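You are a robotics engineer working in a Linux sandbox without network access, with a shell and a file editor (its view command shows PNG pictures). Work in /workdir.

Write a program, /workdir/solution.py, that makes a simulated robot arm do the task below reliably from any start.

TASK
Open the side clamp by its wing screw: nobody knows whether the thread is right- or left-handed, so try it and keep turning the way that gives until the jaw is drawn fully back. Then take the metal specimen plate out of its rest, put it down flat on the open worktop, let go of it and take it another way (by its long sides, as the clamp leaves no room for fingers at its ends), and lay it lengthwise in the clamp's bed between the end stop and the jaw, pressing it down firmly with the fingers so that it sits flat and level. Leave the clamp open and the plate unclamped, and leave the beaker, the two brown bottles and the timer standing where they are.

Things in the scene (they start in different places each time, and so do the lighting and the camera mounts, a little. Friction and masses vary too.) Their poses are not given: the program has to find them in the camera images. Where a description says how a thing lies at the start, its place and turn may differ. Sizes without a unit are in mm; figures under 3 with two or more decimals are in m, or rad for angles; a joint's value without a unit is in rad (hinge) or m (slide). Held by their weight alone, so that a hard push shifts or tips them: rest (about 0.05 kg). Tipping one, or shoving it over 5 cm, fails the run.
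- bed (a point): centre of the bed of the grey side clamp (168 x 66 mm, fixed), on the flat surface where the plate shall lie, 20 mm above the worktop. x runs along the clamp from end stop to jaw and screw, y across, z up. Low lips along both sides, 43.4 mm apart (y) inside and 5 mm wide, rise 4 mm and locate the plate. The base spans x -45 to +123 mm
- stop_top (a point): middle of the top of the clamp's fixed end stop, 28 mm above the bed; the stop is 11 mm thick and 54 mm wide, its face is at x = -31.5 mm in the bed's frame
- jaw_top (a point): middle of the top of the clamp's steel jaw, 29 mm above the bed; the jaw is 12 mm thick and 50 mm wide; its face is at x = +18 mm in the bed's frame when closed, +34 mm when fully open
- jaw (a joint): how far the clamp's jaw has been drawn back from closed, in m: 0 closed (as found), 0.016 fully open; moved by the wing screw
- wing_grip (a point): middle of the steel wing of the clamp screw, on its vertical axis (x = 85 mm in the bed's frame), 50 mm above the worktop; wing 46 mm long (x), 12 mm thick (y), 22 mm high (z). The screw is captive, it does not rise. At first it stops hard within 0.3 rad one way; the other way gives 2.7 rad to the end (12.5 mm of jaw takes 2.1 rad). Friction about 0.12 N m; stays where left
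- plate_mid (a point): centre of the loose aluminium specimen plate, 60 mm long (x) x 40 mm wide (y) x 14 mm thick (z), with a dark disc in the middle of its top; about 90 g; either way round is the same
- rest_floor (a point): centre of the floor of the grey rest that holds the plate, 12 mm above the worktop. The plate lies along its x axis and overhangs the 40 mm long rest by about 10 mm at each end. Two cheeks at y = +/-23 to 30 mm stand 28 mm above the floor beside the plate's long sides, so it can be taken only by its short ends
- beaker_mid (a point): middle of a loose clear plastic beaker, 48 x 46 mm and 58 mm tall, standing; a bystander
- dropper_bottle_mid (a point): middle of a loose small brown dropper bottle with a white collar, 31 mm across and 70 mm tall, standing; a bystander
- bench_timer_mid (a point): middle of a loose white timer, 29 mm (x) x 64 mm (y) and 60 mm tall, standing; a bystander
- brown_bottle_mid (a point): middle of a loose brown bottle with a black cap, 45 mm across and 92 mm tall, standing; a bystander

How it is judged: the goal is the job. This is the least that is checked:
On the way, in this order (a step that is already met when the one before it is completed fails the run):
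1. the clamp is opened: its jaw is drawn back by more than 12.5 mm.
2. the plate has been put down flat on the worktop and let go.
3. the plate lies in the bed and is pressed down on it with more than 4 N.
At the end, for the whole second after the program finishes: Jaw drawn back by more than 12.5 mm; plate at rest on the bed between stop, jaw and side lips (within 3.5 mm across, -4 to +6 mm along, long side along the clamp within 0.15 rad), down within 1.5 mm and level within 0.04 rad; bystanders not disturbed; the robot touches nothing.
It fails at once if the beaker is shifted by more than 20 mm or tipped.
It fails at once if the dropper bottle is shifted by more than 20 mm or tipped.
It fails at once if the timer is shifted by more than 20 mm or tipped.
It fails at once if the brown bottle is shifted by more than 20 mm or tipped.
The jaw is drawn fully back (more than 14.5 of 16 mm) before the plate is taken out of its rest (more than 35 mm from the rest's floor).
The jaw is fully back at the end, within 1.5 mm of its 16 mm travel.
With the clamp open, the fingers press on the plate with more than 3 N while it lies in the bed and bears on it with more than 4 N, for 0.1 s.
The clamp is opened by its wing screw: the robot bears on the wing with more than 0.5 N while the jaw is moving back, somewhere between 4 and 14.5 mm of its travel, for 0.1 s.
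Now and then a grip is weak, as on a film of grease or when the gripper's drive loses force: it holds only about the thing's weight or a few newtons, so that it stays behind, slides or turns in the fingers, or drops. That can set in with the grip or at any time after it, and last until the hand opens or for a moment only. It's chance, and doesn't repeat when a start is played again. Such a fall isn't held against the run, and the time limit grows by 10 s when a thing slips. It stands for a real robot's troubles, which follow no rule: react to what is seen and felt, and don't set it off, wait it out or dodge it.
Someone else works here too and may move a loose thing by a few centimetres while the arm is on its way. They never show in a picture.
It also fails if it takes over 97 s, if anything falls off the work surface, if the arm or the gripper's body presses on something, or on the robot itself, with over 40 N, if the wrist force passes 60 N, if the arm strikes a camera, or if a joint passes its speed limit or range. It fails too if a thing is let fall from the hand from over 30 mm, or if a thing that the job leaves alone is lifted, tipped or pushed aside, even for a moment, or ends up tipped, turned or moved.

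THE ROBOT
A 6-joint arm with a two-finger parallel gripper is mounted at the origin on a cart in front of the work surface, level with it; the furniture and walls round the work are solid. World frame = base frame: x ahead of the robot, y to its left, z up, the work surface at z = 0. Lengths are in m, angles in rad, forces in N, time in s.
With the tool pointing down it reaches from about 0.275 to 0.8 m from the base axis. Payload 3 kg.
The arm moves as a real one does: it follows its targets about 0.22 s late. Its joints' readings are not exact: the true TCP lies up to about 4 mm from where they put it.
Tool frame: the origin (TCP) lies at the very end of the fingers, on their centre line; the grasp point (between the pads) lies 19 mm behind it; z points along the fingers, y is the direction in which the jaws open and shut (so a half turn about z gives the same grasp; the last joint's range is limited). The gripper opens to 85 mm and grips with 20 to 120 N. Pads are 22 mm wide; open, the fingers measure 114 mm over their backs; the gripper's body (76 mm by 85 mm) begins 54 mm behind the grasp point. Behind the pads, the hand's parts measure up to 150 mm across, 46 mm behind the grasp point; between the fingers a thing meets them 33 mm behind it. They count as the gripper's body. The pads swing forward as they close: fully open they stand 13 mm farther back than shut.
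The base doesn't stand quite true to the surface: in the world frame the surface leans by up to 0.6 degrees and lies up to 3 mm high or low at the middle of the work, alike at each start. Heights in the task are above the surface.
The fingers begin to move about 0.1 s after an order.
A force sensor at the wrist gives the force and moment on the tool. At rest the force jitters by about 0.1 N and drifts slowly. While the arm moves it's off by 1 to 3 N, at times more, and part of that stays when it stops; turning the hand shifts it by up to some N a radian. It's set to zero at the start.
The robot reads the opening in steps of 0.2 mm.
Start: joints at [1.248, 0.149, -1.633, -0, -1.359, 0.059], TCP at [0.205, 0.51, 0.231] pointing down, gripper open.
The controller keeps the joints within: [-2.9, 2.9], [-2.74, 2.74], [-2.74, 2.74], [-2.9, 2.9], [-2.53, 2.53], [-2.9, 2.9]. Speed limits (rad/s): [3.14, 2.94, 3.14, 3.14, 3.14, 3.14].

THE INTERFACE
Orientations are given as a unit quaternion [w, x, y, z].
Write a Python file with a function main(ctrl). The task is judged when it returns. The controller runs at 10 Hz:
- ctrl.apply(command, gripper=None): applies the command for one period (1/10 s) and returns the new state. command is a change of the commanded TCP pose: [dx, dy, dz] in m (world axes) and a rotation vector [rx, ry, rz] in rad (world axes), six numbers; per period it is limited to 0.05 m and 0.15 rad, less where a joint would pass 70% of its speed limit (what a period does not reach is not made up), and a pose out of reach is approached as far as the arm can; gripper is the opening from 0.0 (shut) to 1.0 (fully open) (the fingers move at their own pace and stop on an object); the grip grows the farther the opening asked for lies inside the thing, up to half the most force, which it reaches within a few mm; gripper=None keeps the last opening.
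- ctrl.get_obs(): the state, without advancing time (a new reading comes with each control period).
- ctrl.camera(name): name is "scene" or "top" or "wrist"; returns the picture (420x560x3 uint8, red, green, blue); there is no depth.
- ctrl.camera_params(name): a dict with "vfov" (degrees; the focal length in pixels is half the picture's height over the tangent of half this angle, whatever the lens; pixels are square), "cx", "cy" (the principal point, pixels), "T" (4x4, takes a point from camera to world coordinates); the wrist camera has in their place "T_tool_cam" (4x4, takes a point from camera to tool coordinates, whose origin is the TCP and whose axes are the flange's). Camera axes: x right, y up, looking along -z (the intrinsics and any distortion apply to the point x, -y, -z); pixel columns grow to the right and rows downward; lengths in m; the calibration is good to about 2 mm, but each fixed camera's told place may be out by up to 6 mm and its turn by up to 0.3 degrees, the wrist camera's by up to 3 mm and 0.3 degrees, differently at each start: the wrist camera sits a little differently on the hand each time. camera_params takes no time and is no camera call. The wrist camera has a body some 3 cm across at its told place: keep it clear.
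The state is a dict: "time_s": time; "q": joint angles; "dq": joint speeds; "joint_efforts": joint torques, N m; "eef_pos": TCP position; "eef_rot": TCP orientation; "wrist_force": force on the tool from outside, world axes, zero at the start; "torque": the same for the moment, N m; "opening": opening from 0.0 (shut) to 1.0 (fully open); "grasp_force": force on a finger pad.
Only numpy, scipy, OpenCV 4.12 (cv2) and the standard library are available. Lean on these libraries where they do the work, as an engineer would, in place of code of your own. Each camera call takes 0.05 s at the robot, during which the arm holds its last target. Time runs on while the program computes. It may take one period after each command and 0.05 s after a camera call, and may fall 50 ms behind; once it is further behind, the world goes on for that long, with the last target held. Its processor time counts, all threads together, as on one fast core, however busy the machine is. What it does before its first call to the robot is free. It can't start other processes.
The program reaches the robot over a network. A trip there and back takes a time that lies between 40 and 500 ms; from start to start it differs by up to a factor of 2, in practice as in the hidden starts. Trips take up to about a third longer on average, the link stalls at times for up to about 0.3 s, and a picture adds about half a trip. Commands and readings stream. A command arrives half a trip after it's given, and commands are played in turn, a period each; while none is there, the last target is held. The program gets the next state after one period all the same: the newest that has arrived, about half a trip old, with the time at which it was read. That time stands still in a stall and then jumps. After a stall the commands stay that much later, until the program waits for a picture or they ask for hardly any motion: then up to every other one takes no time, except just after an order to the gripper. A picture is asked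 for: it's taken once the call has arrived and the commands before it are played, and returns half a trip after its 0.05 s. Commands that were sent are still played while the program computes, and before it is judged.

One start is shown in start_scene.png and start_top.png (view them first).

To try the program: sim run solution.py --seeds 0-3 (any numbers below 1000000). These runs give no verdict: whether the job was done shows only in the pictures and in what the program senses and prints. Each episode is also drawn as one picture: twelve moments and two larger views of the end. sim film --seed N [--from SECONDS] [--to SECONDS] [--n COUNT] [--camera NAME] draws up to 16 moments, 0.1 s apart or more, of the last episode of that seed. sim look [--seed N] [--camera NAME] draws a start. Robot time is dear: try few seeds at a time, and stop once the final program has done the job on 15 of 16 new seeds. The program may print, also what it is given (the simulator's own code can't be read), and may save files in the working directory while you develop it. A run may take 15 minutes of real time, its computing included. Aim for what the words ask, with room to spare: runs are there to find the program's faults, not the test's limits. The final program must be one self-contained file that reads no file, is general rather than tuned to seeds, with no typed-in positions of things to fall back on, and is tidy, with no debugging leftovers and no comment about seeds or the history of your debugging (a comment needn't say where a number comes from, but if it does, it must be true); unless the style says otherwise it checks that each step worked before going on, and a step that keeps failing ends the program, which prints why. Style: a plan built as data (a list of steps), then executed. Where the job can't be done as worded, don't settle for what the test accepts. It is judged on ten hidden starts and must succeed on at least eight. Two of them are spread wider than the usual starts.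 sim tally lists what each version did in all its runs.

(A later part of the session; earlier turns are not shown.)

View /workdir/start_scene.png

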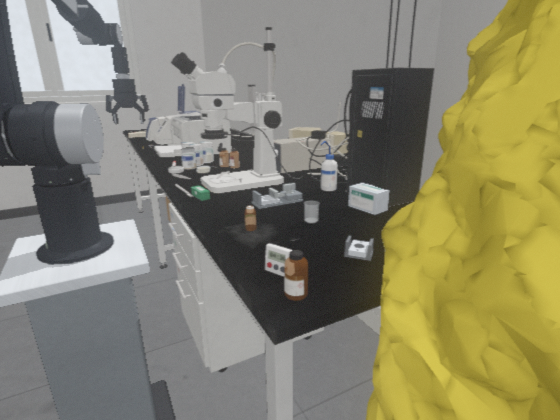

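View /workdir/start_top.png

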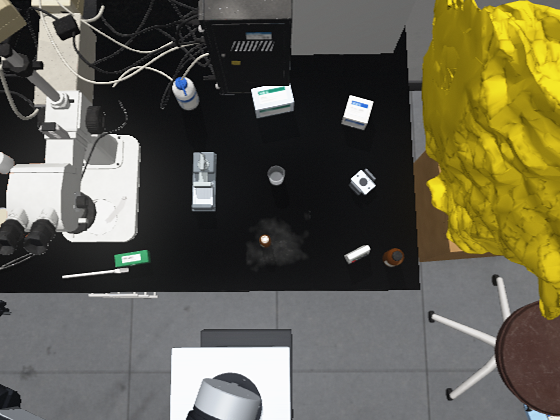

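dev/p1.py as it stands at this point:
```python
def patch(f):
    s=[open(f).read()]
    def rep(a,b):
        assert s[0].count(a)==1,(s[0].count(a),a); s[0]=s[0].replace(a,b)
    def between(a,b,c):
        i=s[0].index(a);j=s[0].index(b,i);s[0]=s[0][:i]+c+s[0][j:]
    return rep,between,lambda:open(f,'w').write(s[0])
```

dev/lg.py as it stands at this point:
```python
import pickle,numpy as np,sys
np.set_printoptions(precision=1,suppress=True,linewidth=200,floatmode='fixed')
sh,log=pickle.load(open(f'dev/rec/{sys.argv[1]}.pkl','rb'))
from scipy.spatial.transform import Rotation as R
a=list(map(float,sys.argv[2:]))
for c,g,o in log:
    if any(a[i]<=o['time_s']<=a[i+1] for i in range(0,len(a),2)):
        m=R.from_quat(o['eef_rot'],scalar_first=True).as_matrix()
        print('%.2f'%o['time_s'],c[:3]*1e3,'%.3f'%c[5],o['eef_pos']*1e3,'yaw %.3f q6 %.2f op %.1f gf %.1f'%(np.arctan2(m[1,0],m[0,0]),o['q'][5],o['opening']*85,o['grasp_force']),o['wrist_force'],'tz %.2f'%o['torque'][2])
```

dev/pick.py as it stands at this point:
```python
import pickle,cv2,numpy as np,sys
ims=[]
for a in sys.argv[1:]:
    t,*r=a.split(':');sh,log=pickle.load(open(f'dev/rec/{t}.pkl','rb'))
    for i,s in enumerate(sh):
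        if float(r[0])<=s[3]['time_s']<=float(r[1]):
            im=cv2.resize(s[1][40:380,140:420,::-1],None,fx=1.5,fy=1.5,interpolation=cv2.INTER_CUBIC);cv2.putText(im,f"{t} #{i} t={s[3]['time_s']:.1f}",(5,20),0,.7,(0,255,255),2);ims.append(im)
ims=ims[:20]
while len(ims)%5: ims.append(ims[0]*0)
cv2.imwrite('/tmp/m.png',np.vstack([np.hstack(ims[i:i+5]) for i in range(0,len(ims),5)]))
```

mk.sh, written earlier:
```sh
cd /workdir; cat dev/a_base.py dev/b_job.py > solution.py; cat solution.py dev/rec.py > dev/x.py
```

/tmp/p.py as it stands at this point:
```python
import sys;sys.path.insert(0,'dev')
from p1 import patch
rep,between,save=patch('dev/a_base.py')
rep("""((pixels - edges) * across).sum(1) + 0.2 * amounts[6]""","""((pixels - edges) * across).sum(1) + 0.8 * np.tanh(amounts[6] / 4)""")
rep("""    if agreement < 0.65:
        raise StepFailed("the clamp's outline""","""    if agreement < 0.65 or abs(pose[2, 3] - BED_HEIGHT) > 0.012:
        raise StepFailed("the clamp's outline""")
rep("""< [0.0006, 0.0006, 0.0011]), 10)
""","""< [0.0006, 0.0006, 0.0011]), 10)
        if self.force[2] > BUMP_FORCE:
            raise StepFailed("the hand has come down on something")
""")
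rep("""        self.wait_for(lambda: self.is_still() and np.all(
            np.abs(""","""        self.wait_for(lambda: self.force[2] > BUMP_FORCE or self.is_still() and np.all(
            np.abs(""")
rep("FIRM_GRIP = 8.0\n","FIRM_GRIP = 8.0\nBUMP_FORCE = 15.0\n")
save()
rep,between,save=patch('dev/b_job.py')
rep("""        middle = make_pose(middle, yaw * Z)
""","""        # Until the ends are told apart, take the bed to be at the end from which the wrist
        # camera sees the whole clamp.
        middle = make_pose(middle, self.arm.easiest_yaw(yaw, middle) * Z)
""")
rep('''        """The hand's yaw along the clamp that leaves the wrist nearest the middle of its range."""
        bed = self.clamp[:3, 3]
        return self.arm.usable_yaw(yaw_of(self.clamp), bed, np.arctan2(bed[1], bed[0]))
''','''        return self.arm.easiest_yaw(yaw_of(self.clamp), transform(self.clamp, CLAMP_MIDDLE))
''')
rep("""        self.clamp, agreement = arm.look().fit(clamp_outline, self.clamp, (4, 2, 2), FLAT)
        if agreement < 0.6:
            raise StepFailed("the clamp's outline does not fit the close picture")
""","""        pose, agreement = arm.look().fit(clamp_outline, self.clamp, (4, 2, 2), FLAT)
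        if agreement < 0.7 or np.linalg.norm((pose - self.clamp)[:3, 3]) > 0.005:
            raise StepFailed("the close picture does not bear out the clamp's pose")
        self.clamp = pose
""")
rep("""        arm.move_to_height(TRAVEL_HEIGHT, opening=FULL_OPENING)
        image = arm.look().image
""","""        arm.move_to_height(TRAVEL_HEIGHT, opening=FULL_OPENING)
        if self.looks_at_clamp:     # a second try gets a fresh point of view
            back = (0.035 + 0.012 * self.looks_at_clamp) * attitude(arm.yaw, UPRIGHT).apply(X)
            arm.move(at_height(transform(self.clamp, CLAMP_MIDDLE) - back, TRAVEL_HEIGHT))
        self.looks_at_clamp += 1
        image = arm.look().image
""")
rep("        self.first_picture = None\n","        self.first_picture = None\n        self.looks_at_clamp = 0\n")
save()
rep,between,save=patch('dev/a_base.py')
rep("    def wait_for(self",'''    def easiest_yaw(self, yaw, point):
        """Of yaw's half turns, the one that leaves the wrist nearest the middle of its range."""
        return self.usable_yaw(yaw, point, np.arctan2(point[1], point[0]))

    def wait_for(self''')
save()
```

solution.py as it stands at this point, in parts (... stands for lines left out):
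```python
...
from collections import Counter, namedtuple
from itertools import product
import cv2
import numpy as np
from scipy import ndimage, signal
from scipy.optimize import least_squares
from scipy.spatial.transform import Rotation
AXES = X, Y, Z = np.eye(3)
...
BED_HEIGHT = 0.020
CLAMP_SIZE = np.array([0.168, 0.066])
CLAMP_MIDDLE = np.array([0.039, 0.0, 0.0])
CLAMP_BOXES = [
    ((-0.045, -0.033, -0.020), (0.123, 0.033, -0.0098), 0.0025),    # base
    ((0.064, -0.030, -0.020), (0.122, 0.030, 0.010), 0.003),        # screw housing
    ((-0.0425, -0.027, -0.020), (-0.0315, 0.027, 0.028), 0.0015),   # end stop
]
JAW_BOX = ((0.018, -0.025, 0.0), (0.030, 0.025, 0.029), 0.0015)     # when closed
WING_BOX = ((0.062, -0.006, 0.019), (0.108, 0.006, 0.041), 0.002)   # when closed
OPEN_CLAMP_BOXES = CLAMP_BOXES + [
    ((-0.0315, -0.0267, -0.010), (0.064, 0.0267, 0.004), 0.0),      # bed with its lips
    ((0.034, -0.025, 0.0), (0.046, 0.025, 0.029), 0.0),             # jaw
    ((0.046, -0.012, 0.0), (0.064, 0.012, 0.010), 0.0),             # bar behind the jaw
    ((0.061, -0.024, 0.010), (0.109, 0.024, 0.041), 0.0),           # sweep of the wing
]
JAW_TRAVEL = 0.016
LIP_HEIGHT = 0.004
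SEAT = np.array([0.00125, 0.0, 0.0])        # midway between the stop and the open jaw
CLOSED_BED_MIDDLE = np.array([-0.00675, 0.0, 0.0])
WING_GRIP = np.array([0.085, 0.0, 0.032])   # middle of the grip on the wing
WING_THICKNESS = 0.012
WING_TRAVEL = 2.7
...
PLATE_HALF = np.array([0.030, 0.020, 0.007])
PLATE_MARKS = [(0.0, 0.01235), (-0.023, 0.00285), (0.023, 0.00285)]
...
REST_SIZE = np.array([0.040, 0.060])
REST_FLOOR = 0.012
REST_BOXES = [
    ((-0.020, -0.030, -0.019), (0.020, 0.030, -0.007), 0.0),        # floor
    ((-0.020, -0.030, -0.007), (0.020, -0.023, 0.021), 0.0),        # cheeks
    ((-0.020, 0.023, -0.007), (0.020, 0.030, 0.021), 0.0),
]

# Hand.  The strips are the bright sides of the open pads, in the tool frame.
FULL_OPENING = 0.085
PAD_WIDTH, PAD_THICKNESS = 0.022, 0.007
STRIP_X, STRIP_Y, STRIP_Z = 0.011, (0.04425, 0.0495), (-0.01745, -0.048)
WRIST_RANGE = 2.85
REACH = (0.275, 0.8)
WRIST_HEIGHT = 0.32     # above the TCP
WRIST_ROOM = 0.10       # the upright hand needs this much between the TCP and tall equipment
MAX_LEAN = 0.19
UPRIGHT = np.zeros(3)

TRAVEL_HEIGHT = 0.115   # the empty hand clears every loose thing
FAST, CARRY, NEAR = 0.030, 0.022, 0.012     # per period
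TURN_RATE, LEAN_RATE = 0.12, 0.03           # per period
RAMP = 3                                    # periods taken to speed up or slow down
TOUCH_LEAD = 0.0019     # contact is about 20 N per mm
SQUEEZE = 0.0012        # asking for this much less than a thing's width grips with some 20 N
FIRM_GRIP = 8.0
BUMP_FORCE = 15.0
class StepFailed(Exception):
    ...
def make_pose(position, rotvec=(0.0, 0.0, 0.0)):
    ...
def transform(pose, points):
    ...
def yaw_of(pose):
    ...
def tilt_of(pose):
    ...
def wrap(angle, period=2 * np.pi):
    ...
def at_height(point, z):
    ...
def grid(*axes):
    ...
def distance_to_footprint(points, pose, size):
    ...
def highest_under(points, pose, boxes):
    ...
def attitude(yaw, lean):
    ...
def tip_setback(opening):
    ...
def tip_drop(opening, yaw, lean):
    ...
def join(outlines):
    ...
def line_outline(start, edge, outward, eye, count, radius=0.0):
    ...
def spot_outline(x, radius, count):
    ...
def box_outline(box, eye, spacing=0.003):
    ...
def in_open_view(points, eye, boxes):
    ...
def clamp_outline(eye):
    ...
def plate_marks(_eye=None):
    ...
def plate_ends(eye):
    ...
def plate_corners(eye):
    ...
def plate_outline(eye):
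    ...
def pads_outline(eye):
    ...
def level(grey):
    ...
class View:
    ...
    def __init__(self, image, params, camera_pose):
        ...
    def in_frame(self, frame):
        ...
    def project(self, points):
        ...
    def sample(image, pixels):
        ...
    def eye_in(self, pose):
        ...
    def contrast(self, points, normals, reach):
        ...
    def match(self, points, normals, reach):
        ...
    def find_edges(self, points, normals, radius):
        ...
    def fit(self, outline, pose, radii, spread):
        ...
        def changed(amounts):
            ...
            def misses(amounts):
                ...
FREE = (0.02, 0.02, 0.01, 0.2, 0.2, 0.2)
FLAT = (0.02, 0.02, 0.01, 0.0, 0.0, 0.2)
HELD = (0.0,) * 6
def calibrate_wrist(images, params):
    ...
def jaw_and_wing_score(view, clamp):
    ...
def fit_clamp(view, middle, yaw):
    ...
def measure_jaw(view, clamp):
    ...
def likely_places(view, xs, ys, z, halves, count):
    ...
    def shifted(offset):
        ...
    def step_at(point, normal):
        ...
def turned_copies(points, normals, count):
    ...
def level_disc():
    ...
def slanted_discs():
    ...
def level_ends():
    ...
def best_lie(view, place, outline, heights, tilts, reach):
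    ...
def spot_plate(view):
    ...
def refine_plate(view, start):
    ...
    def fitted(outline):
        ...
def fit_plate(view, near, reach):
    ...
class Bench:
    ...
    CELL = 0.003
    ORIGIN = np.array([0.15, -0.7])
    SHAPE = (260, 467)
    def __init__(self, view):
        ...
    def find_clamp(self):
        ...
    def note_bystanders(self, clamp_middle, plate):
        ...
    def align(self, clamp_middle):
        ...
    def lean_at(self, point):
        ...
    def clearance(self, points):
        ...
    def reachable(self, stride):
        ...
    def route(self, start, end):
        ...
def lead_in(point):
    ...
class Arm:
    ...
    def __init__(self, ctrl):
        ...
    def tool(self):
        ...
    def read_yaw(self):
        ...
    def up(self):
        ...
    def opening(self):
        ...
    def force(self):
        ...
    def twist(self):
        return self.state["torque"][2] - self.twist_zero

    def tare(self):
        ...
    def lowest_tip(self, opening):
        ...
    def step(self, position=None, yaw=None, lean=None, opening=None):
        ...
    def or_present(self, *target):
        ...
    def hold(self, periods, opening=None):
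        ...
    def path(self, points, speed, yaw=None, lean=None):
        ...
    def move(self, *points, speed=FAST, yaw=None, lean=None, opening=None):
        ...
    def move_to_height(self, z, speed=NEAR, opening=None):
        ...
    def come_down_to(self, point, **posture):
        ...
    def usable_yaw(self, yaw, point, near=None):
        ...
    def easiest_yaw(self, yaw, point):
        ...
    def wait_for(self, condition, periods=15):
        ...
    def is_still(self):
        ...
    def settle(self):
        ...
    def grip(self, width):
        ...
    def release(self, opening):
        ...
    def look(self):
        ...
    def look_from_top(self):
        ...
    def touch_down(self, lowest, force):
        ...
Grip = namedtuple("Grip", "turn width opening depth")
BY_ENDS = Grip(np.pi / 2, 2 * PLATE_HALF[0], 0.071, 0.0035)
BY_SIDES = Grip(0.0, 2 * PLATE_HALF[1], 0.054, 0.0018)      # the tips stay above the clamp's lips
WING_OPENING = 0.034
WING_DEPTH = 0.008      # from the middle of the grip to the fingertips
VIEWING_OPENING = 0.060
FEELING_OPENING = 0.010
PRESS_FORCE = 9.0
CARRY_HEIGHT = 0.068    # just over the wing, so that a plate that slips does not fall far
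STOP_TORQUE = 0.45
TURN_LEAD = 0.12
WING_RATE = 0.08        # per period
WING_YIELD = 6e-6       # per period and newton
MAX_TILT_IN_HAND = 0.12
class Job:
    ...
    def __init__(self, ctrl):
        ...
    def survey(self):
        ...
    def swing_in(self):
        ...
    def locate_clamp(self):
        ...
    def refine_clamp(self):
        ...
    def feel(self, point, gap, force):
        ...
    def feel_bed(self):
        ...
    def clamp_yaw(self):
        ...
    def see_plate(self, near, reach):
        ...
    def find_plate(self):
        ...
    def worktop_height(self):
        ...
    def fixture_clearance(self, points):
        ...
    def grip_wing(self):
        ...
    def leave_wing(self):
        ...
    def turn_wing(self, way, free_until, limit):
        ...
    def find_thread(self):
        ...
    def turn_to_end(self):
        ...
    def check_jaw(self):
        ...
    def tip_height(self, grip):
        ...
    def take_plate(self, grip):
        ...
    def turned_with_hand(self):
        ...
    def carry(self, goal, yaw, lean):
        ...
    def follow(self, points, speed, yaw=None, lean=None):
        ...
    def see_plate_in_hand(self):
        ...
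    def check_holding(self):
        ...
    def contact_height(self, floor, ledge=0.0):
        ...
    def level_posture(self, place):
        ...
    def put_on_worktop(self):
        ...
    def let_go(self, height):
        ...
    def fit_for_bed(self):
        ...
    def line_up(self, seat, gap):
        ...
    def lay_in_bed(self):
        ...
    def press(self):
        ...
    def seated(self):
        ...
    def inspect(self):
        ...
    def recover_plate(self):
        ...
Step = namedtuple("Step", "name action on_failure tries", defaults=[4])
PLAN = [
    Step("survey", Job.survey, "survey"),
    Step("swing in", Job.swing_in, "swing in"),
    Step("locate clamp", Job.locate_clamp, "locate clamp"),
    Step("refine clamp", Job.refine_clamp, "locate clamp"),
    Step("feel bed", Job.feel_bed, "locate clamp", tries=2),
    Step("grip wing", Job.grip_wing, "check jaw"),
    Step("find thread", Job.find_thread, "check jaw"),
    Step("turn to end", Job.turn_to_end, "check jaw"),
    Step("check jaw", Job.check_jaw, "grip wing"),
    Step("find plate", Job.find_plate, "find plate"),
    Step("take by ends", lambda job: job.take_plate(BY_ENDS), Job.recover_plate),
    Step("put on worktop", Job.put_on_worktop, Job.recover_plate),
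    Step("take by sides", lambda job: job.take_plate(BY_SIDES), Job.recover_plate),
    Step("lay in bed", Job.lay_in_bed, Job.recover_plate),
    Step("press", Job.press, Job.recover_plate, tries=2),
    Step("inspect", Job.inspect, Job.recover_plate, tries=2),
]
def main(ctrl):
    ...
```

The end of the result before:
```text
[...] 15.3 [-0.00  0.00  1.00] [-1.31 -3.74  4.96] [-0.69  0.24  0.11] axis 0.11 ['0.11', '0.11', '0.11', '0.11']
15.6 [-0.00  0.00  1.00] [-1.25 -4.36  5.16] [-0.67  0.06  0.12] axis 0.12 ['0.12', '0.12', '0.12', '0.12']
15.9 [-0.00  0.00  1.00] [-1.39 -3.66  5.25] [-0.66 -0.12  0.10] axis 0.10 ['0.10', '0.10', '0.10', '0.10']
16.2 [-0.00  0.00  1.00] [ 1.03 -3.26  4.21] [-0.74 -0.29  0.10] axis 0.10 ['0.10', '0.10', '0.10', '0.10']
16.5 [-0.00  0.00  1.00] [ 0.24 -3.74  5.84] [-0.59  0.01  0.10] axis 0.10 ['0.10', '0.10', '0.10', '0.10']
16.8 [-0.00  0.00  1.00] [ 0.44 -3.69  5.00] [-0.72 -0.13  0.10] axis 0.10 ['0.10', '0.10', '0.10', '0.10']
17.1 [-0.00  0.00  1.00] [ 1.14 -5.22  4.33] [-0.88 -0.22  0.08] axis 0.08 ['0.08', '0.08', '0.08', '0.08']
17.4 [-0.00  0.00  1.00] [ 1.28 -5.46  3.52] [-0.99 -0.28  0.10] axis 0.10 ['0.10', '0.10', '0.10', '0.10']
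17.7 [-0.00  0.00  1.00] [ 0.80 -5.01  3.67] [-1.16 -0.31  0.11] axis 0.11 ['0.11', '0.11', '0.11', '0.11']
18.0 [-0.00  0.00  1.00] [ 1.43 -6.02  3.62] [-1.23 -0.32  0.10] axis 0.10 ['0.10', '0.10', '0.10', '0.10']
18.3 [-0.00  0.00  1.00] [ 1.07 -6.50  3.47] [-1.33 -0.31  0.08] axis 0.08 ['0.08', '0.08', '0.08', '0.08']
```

```bash
cd /workdir && cat > /tmp/p.py <<'E'
import sys;sys.path.insert(0,'dev')
from p1 import patch
rep,between,save=patch('dev/a_base.py')
rep("""        return self.state["torque"][2] - self.twist_zero
""","""        \"\"\"The moment about the vertical through the pads.\"\"\"
        shifted = np.cross(SENSOR_SETBACK * self.up, self.force)
        return self.state["torque"][2] - self.twist_zero + shifted[2]
""")
rep("WRIST_RANGE = 2.85\n","SENSOR_SETBACK = 0.17   # from the pads to where the wrist's moment is measured\nWRIST_RANGE = 2.85\n")
save()
E
python3 /tmp/p.py; sh dev/mk.sh
cat dev/x.py > dev/y.py; cat >> dev/y.py <<'E'
Bench.lean_at=lambda s,p:np.array([0.17,-0.06,0.0])
E
sim run dev/y.py --seeds 301-302 2>&1 | grep -v ': done'; sim film --seed 300 --from 23 --to 40 --n 12 --camera wrist
```

```text
seed 301: ran (60.68 s, 0.42 s of it while the program computed)
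  peaks (forces smoothed over 0.04 s; joint_speed as a share of its limit): {'wrist_N': 30.82, 'joint_speed': 0.46}
  printed:
    jaw drawn back 16.1 mm
    pressed with 15 N, top -0.3 mm from its seated height
    plate in the bed's frame (mm): [0.1 0.2 1.6]
    job done
    tag 97678
seed 302: ran (61.93 s, 0.4 s of it while the program computed)
  peaks (forces smoothed over 0.04 s; joint_speed as a share of its limit): {'wrist_N': 25.79, 'joint_speed': 0.55}
  printed:
    jaw drawn back 16.1 mm
    pressed with 16 N, top -0.3 mm from its seated height
    plate in the bed's frame (mm): [1.1 1.3 1.5]
    job done
    tag 83569
seed 301 drawn, picture: /workdir/pics/film_49_301.png
seed 302 drawn, picture: /workdir/pics/film_49_302.png
2 run
picture: /workdir/pics/part_2_300.png
```

View /workdir/pics/part_2_300.png

View /workdir/pics/film_49_301.png

```bash
cd /workdir && python3 dev/lg.py 97678 27 39 | awk 'NR%2==0' | cut -c1-130; python3 dev/pick.py 97678:24:62
```

View /tmp/m.png

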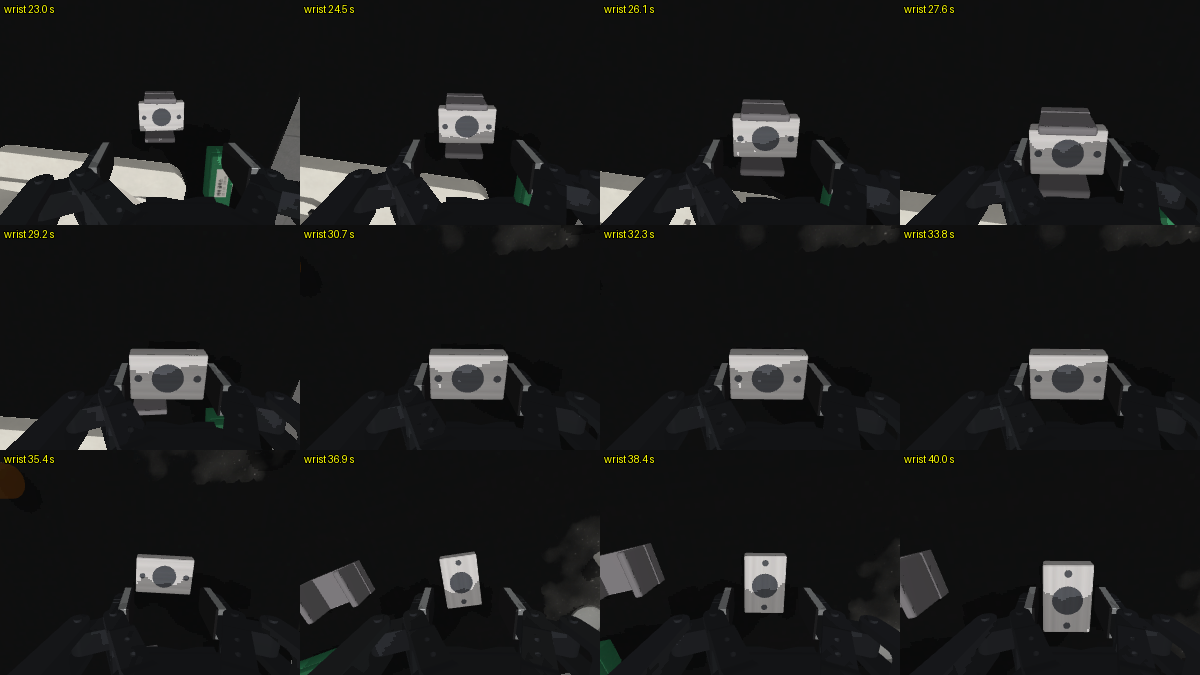

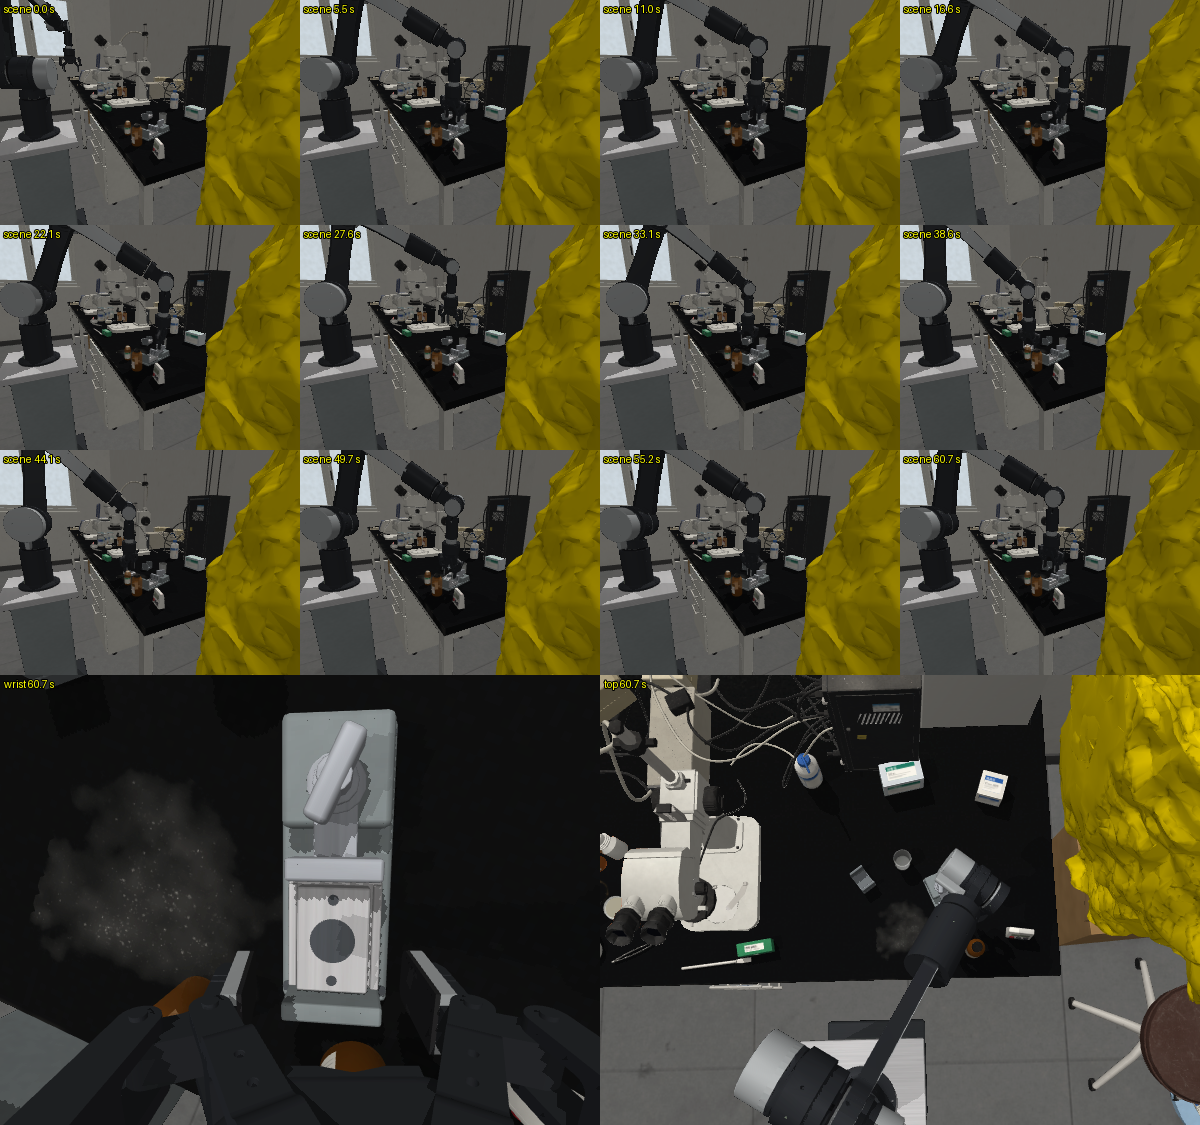

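```text
27.14 [ 6.2 26.9  0.0] 0.060 [ 523.3 -178.7  117.8] yaw 0.236 q6 -0.69 op 85.0 gf 0.0 [ 0.1 -0.4  0.3] tz 0.01
27.34 [ 6.2 26.9  0.0] 0.060 [ 536.0 -126.1  117.9] yaw 0.357 q6 -0.72 op 85.0 gf 0.0 [ 0.6 -0.5  0.5] tz 0.00
27.54 [2.1 9.0 0.0] 0.020 [548.7 -73.0 118.1] yaw 0.477 q6 -0.74 op 85.0 gf 0.0 [ 1.1 -0.5  1.0] tz -0.01
27.73 [0.0 0.0 0.0] 0.000 [556.2 -35.4 118.1] yaw 0.559 q6 -0.75 op 85.0 gf 0.0 [0.6 2.0 0.0] tz 0.01
27.93 [0.0 0.0 0.0] 0.000 [558.9 -22.0 118.2] yaw 0.587 q6 -0.76 op 85.0 gf 0.0 [0.0 0.1 0.8] tz 0.00
28.14 [0.0 0.0 0.0] 0.000 [559.6 -19.1 118.2] yaw 0.591 q6 -0.76 op 85.0 gf 0.0 [-0.2  0.2  0.4] tz -0.01
28.50 [0.0 0.0 0.0] 0.000 [559.1 -18.0 115.7] yaw 0.591 q6 -0.76 op 85.0 gf 0.0 [-0.0  0.3  0.3] tz -0.00
28.87 [1.9 3.2 0.0] 0.011 [559.1 -17.5 115.4] yaw 0.592 q6 -0.76 op 82.7 gf 0.0 [-0.1  0.4  0.0] tz -0.01
29.07 [ 0.0  0.0 -7.9] 0.000 [558.9 -13.0 113.0] yaw 0.606 q6 -0.77 op 70.9 gf 0.0 [-0.3 -0.1  0.1] tz 0.01
29.27 [  0.0   0.0 -15.9] 0.000 [563.9  -9.1 110.3] yaw 0.621 q6 -0.77 op 70.9 gf 0.0 [-1.4  0.6  0.8] tz -0.01
29.48 [-0.5  0.0 -3.0] 0.000 [568.8  -8.4  89.7] yaw 0.624 q6 -0.79 op 70.9 gf 0.0 [-0.2 -0.1 -0.4] tz 0.00
29.67 [-1.0  0.0 -6.0] 0.000 [565.1  -8.2  69.7] yaw 0.624 q6 -0.79 op 70.9 gf 0.0 [ 0.1  0.7 -0.2] tz 0.00
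29.87 [0.0 0.0 0.0] 0.000 [563.7  -8.1  58.4] yaw 0.625 q6 -0.80 op 70.9 gf 0.0 [-0.1  0.5 -0.0] tz -0.01
30.07 [0.0 0.0 0.0] 0.000 [562.1  -8.0  51.4] yaw 0.624 q6 -0.80 op 70.9 gf 0.0 [0.1 0.0 0.3] tz -0.01
30.26 [0.0 0.0 0.0] 0.000 [562.1  -8.0  50.4] yaw 0.625 q6 -0.80 op 70.9 gf 0.0 [0.2 0.2 0.0] tz 0.00
30.62 [ 0.1  0.2 -1.3] 0.000 [561.9  -8.0  50.0] yaw 0.625 q6 -0.80 op 70.9 gf 0.0 [0.1 0.2 0.1] tz -0.01
30.82 [ 0.2  0.5 -4.0] 0.000 [562.0  -8.0  49.4] yaw 0.624 q6 -0.80 op 70.9 gf 0.0 [0.3 0.3 0.4] tz -0.02
31.02 [ 0.1  0.2 -1.3] 0.000 [562.1  -8.0  45.1] yaw 0.624 q6 -0.80 op 70.9 gf 0.0 [ 0.3  0.7 -0.0] tz -0.01
31.22 [ 0.0  0.0 -3.3] 0.000 [562.1  -6.8  39.6] yaw 0.624 q6 -0.81 op 70.9 gf 0.0 [-0.5  0.4 -0.2] tz -0.02
31.43 [ 0.0  0.0 -4.9] 0.000 [562.4  -6.5  35.4] yaw 0.625 q6 -0.81 op 70.9 gf 0.0 [0.5 0.2 0.3] tz -0.00
31.62 [ 0.0  0.0 -3.3] 0.000 [562.4  -6.4  27.2] yaw 0.625 q6 -0.81 op 70.9 gf 0.0 [ 0.4  0.3 -0.1] tz -0.00
31.82 [0.0 0.0 0.0] 0.000 [562.2  -6.4  18.3] yaw 0.625 q6 -0.82 op 70.9 gf 0.0 [ 0.4  0.6 -0.2] tz 0.00
32.02 [0.0 0.0 0.0] 0.000 [562.2  -6.4  14.1] yaw 0.625 q6 -0.82 op 70.9 gf 0.0 [ 0.1  0.2 -0.1] tz 0.00
32.23 [0.0 0.0 0.0] 0.000 [562.4  -6.4  13.6] yaw 0.625 q6 -0.82 op 70.9 gf 0.0 [-0.1  0.1  0.2] tz -0.01
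32.43 [0.0 0.0 0.0] 0.000 [562.6  -6.4  13.6] yaw 0.625 q6 -0.82 op 59.3 gf 24.8 [-2.8 -0.6 21.7] tz 0.05
32.62 [0.0 0.0 0.9] 0.000 [562.5  -6.4  13.4] yaw 0.625 q6 -0.82 op 59.1 gf 21.4 [0.1 0.4 1.0] tz 0.01
32.82 [0.0 0.0 0.9] 0.000 [562.5  -6.4  13.4] yaw 0.625 q6 -0.82 op 59.1 gf 21.4 [-0.1  0.1  1.0] tz 0.00
33.02 [0.0 0.0 3.4] 0.000 [562.5  -6.4  13.4] yaw 0.625 q6 -0.82 op 59.1 gf 21.4 [-0.1  0.2  1.0] tz 0.00
33.23 [ 0.0  0.0 10.3] 0.000 [560.9  -6.1  13.9] yaw 0.625 q6 -0.82 op 59.1 gf 21.3 [-0.4  0.2 -1.3] tz -0.01
33.42 [ 0.0  0.0 10.3] 0.000 [559.8  -5.3  23.1] yaw 0.622 q6 -0.81 op 59.1 gf 21.3 [-1.0  0.1 -1.7] tz -0.01
33.62 [0.0 0.0 3.4] 0.000 [559.7  -5.7  42.3] yaw 0.623 q6 -0.80 op 59.1 gf 21.3 [ 0.1  0.0 -1.2] tz -0.00
33.83 [-12.6  -2.9   0.0] -0.010 [562.1  -6.2  60.9] yaw 0.624 q6 -0.80 op 59.1 gf 21.4 [ 0.3  0.2 -1.2] tz -0.01
34.03 [-18.4  -5.9   0.0] -0.015 [559.3  -6.3  70.6] yaw 0.623 q6 -0.79 op 59.1 gf 21.4 [ 1.5  0.4 -0.8] tz -0.04
34.23 [-17.8  -7.6   0.0] -0.015 [529.7 -10.7  69.7] yaw 0.607 q6 -0.79 op 59.1 gf 21.3 [ 0.2  0.7 -2.6] tz -0.00
34.42 [-11.9  -5.1   0.0] -0.010 [495.7 -23.0  70.5] yaw 0.577 q6 -0.79 op 59.1 gf 21.3 [-0.1  0.1 -0.4] tz -0.01
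34.62 [ 0.0  0.0 -3.5] 0.000 [461.5 -37.5  70.6] yaw 0.548 q6 -0.80 op 59.1 gf 21.3 [ 0.4  0.2 -0.3] tz 0.01
34.83 [ -0.4   0.0 -10.5] 0.000 [441.4 -47.4  69.9] yaw 0.530 q6 -0.81 op 59.1 gf 21.4 [-0.1 -0.0 -0.7] tz -0.01
35.02 [-1.0  0.1 -6.9] 0.000 [437.8 -51.4  63.1] yaw 0.524 q6 -0.82 op 59.1 gf 21.4 [ 0.2  0.4 -0.8] tz -0.01
35.23 [0.0 0.0 0.0] 0.000 [434.8 -51.5  43.1] yaw 0.520 q6 -0.83 op 59.1 gf 21.4 [-0.2  0.5  0.2] tz -0.00
35.42 [0.0 0.0 0.0] 0.000 [432.0 -51.2  29.8] yaw 0.519 q6 -0.84 op 59.1 gf 21.4 [-0.5 -0.2 -1.2] tz 0.00
35.62 [0.0 0.0 0.0] 0.000 [432.0 -51.1  27.4] yaw 0.519 q6 -0.84 op 59.1 gf 21.4 [ 0.2  0.5 -0.9] tz -0.00
36.04 [ 0.0  0.0 -1.6] 0.000 [431.8 -51.1  26.7] yaw 0.519 q6 -0.84 op 59.1 gf 21.4 [-0.0  0.4 -1.0] tz -0.01
36.24 [ 0.0  0.0 -4.9] 0.000 [431.9 -51.1  25.8] yaw 0.519 q6 -0.84 op 59.1 gf 21.4 [ 0.3  0.5 -1.1] tz 0.00
36.44 [ 0.0  0.0 -3.3] 0.000 [432.0 -51.1  20.0] yaw 0.519 q6 -0.85 op 59.1 gf 21.4 [ 0.5 -0.2 -1.0] tz -0.01
36.64 [ 0.0  0.0 -0.0] 0.000 [431.6 -51.0  11.6] yaw 0.518 q6 -0.85 op 59.1 gf 21.4 [-0.4  0.8 -0.9] tz 0.00
36.84 [ 0.0  0.0 -0.0] 0.000 [431.6 -51.0   7.7] yaw 0.518 q6 -0.85 op 59.1 gf 21.4 [-0.1  0.1 -1.1] tz -0.02
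37.04 [ 0.0  0.0 -0.4] 0.000 [431.9 -51.1   7.1] yaw 0.519 q6 -0.85 op 59.1 gf 21.4 [-0.2  0.2 -1.2] tz 0.01
37.24 [ 0.0  0.0 -0.3] 0.000 [431.8 -51.1   6.3] yaw 0.519 q6 -0.86 op 59.1 gf 21.4 [ 0.1  0.3 -1.1] tz -0.00
37.44 [ 0.0  0.0 -0.3] 0.000 [431.8 -51.0   5.7] yaw 0.519 q6 -0.86 op 59.1 gf 21.4 [-0.1  0.4 -1.1] tz -0.00
37.65 [ 0.0  0.0 -0.3] 0.000 [431.8 -51.0   4.9] yaw 0.519 q6 -0.86 op 59.1 gf 21.4 [ 0.3  0.0 -1.1] tz -0.01
37.84 [ 0.0  0.0 -0.3] 0.000 [431.8 -51.1   4.3] yaw 0.519 q6 -0.86 op 59.1 gf 21.4 [ 0.1  0.3 -1.4] tz -0.01
38.04 [ 0.0  0.0 -0.4] 0.000 [431.8 -51.0   3.6] yaw 0.519 q6 -0.86 op 59.1 gf 21.4 [ 0.0  0.2 -1.1] tz 0.00
38.24 [ 0.0  0.0 -0.3] 0.000 [431.8 -51.0   2.9] yaw 0.519 q6 -0.86 op 59.1 gf 21.4 [ 0.0  0.0 -1.0] tz -0.00
38.44 [ 0.0  0.0 -0.4] 0.000 [431.8 -51.0   2.2] yaw 0.519 q6 -0.86 op 59.1 gf 21.4 [-0.1 -0.1 -0.9] tz 0.01
38.65 [ 0.0  0.0 -0.3] 0.000 [431.8 -51.0   1.6] yaw 0.519 q6 -0.86 op 59.1 gf 21.8 [-0.6  0.4  2.2] tz 0.03
38.84 [ 0.0  0.0 -0.2] 0.000 [431.9 -51.0   1.0] yaw 0.519 q6 -0.86 op 59.1 gf 22.4 [-0.9  0.7  3.4] tz 0.02
```

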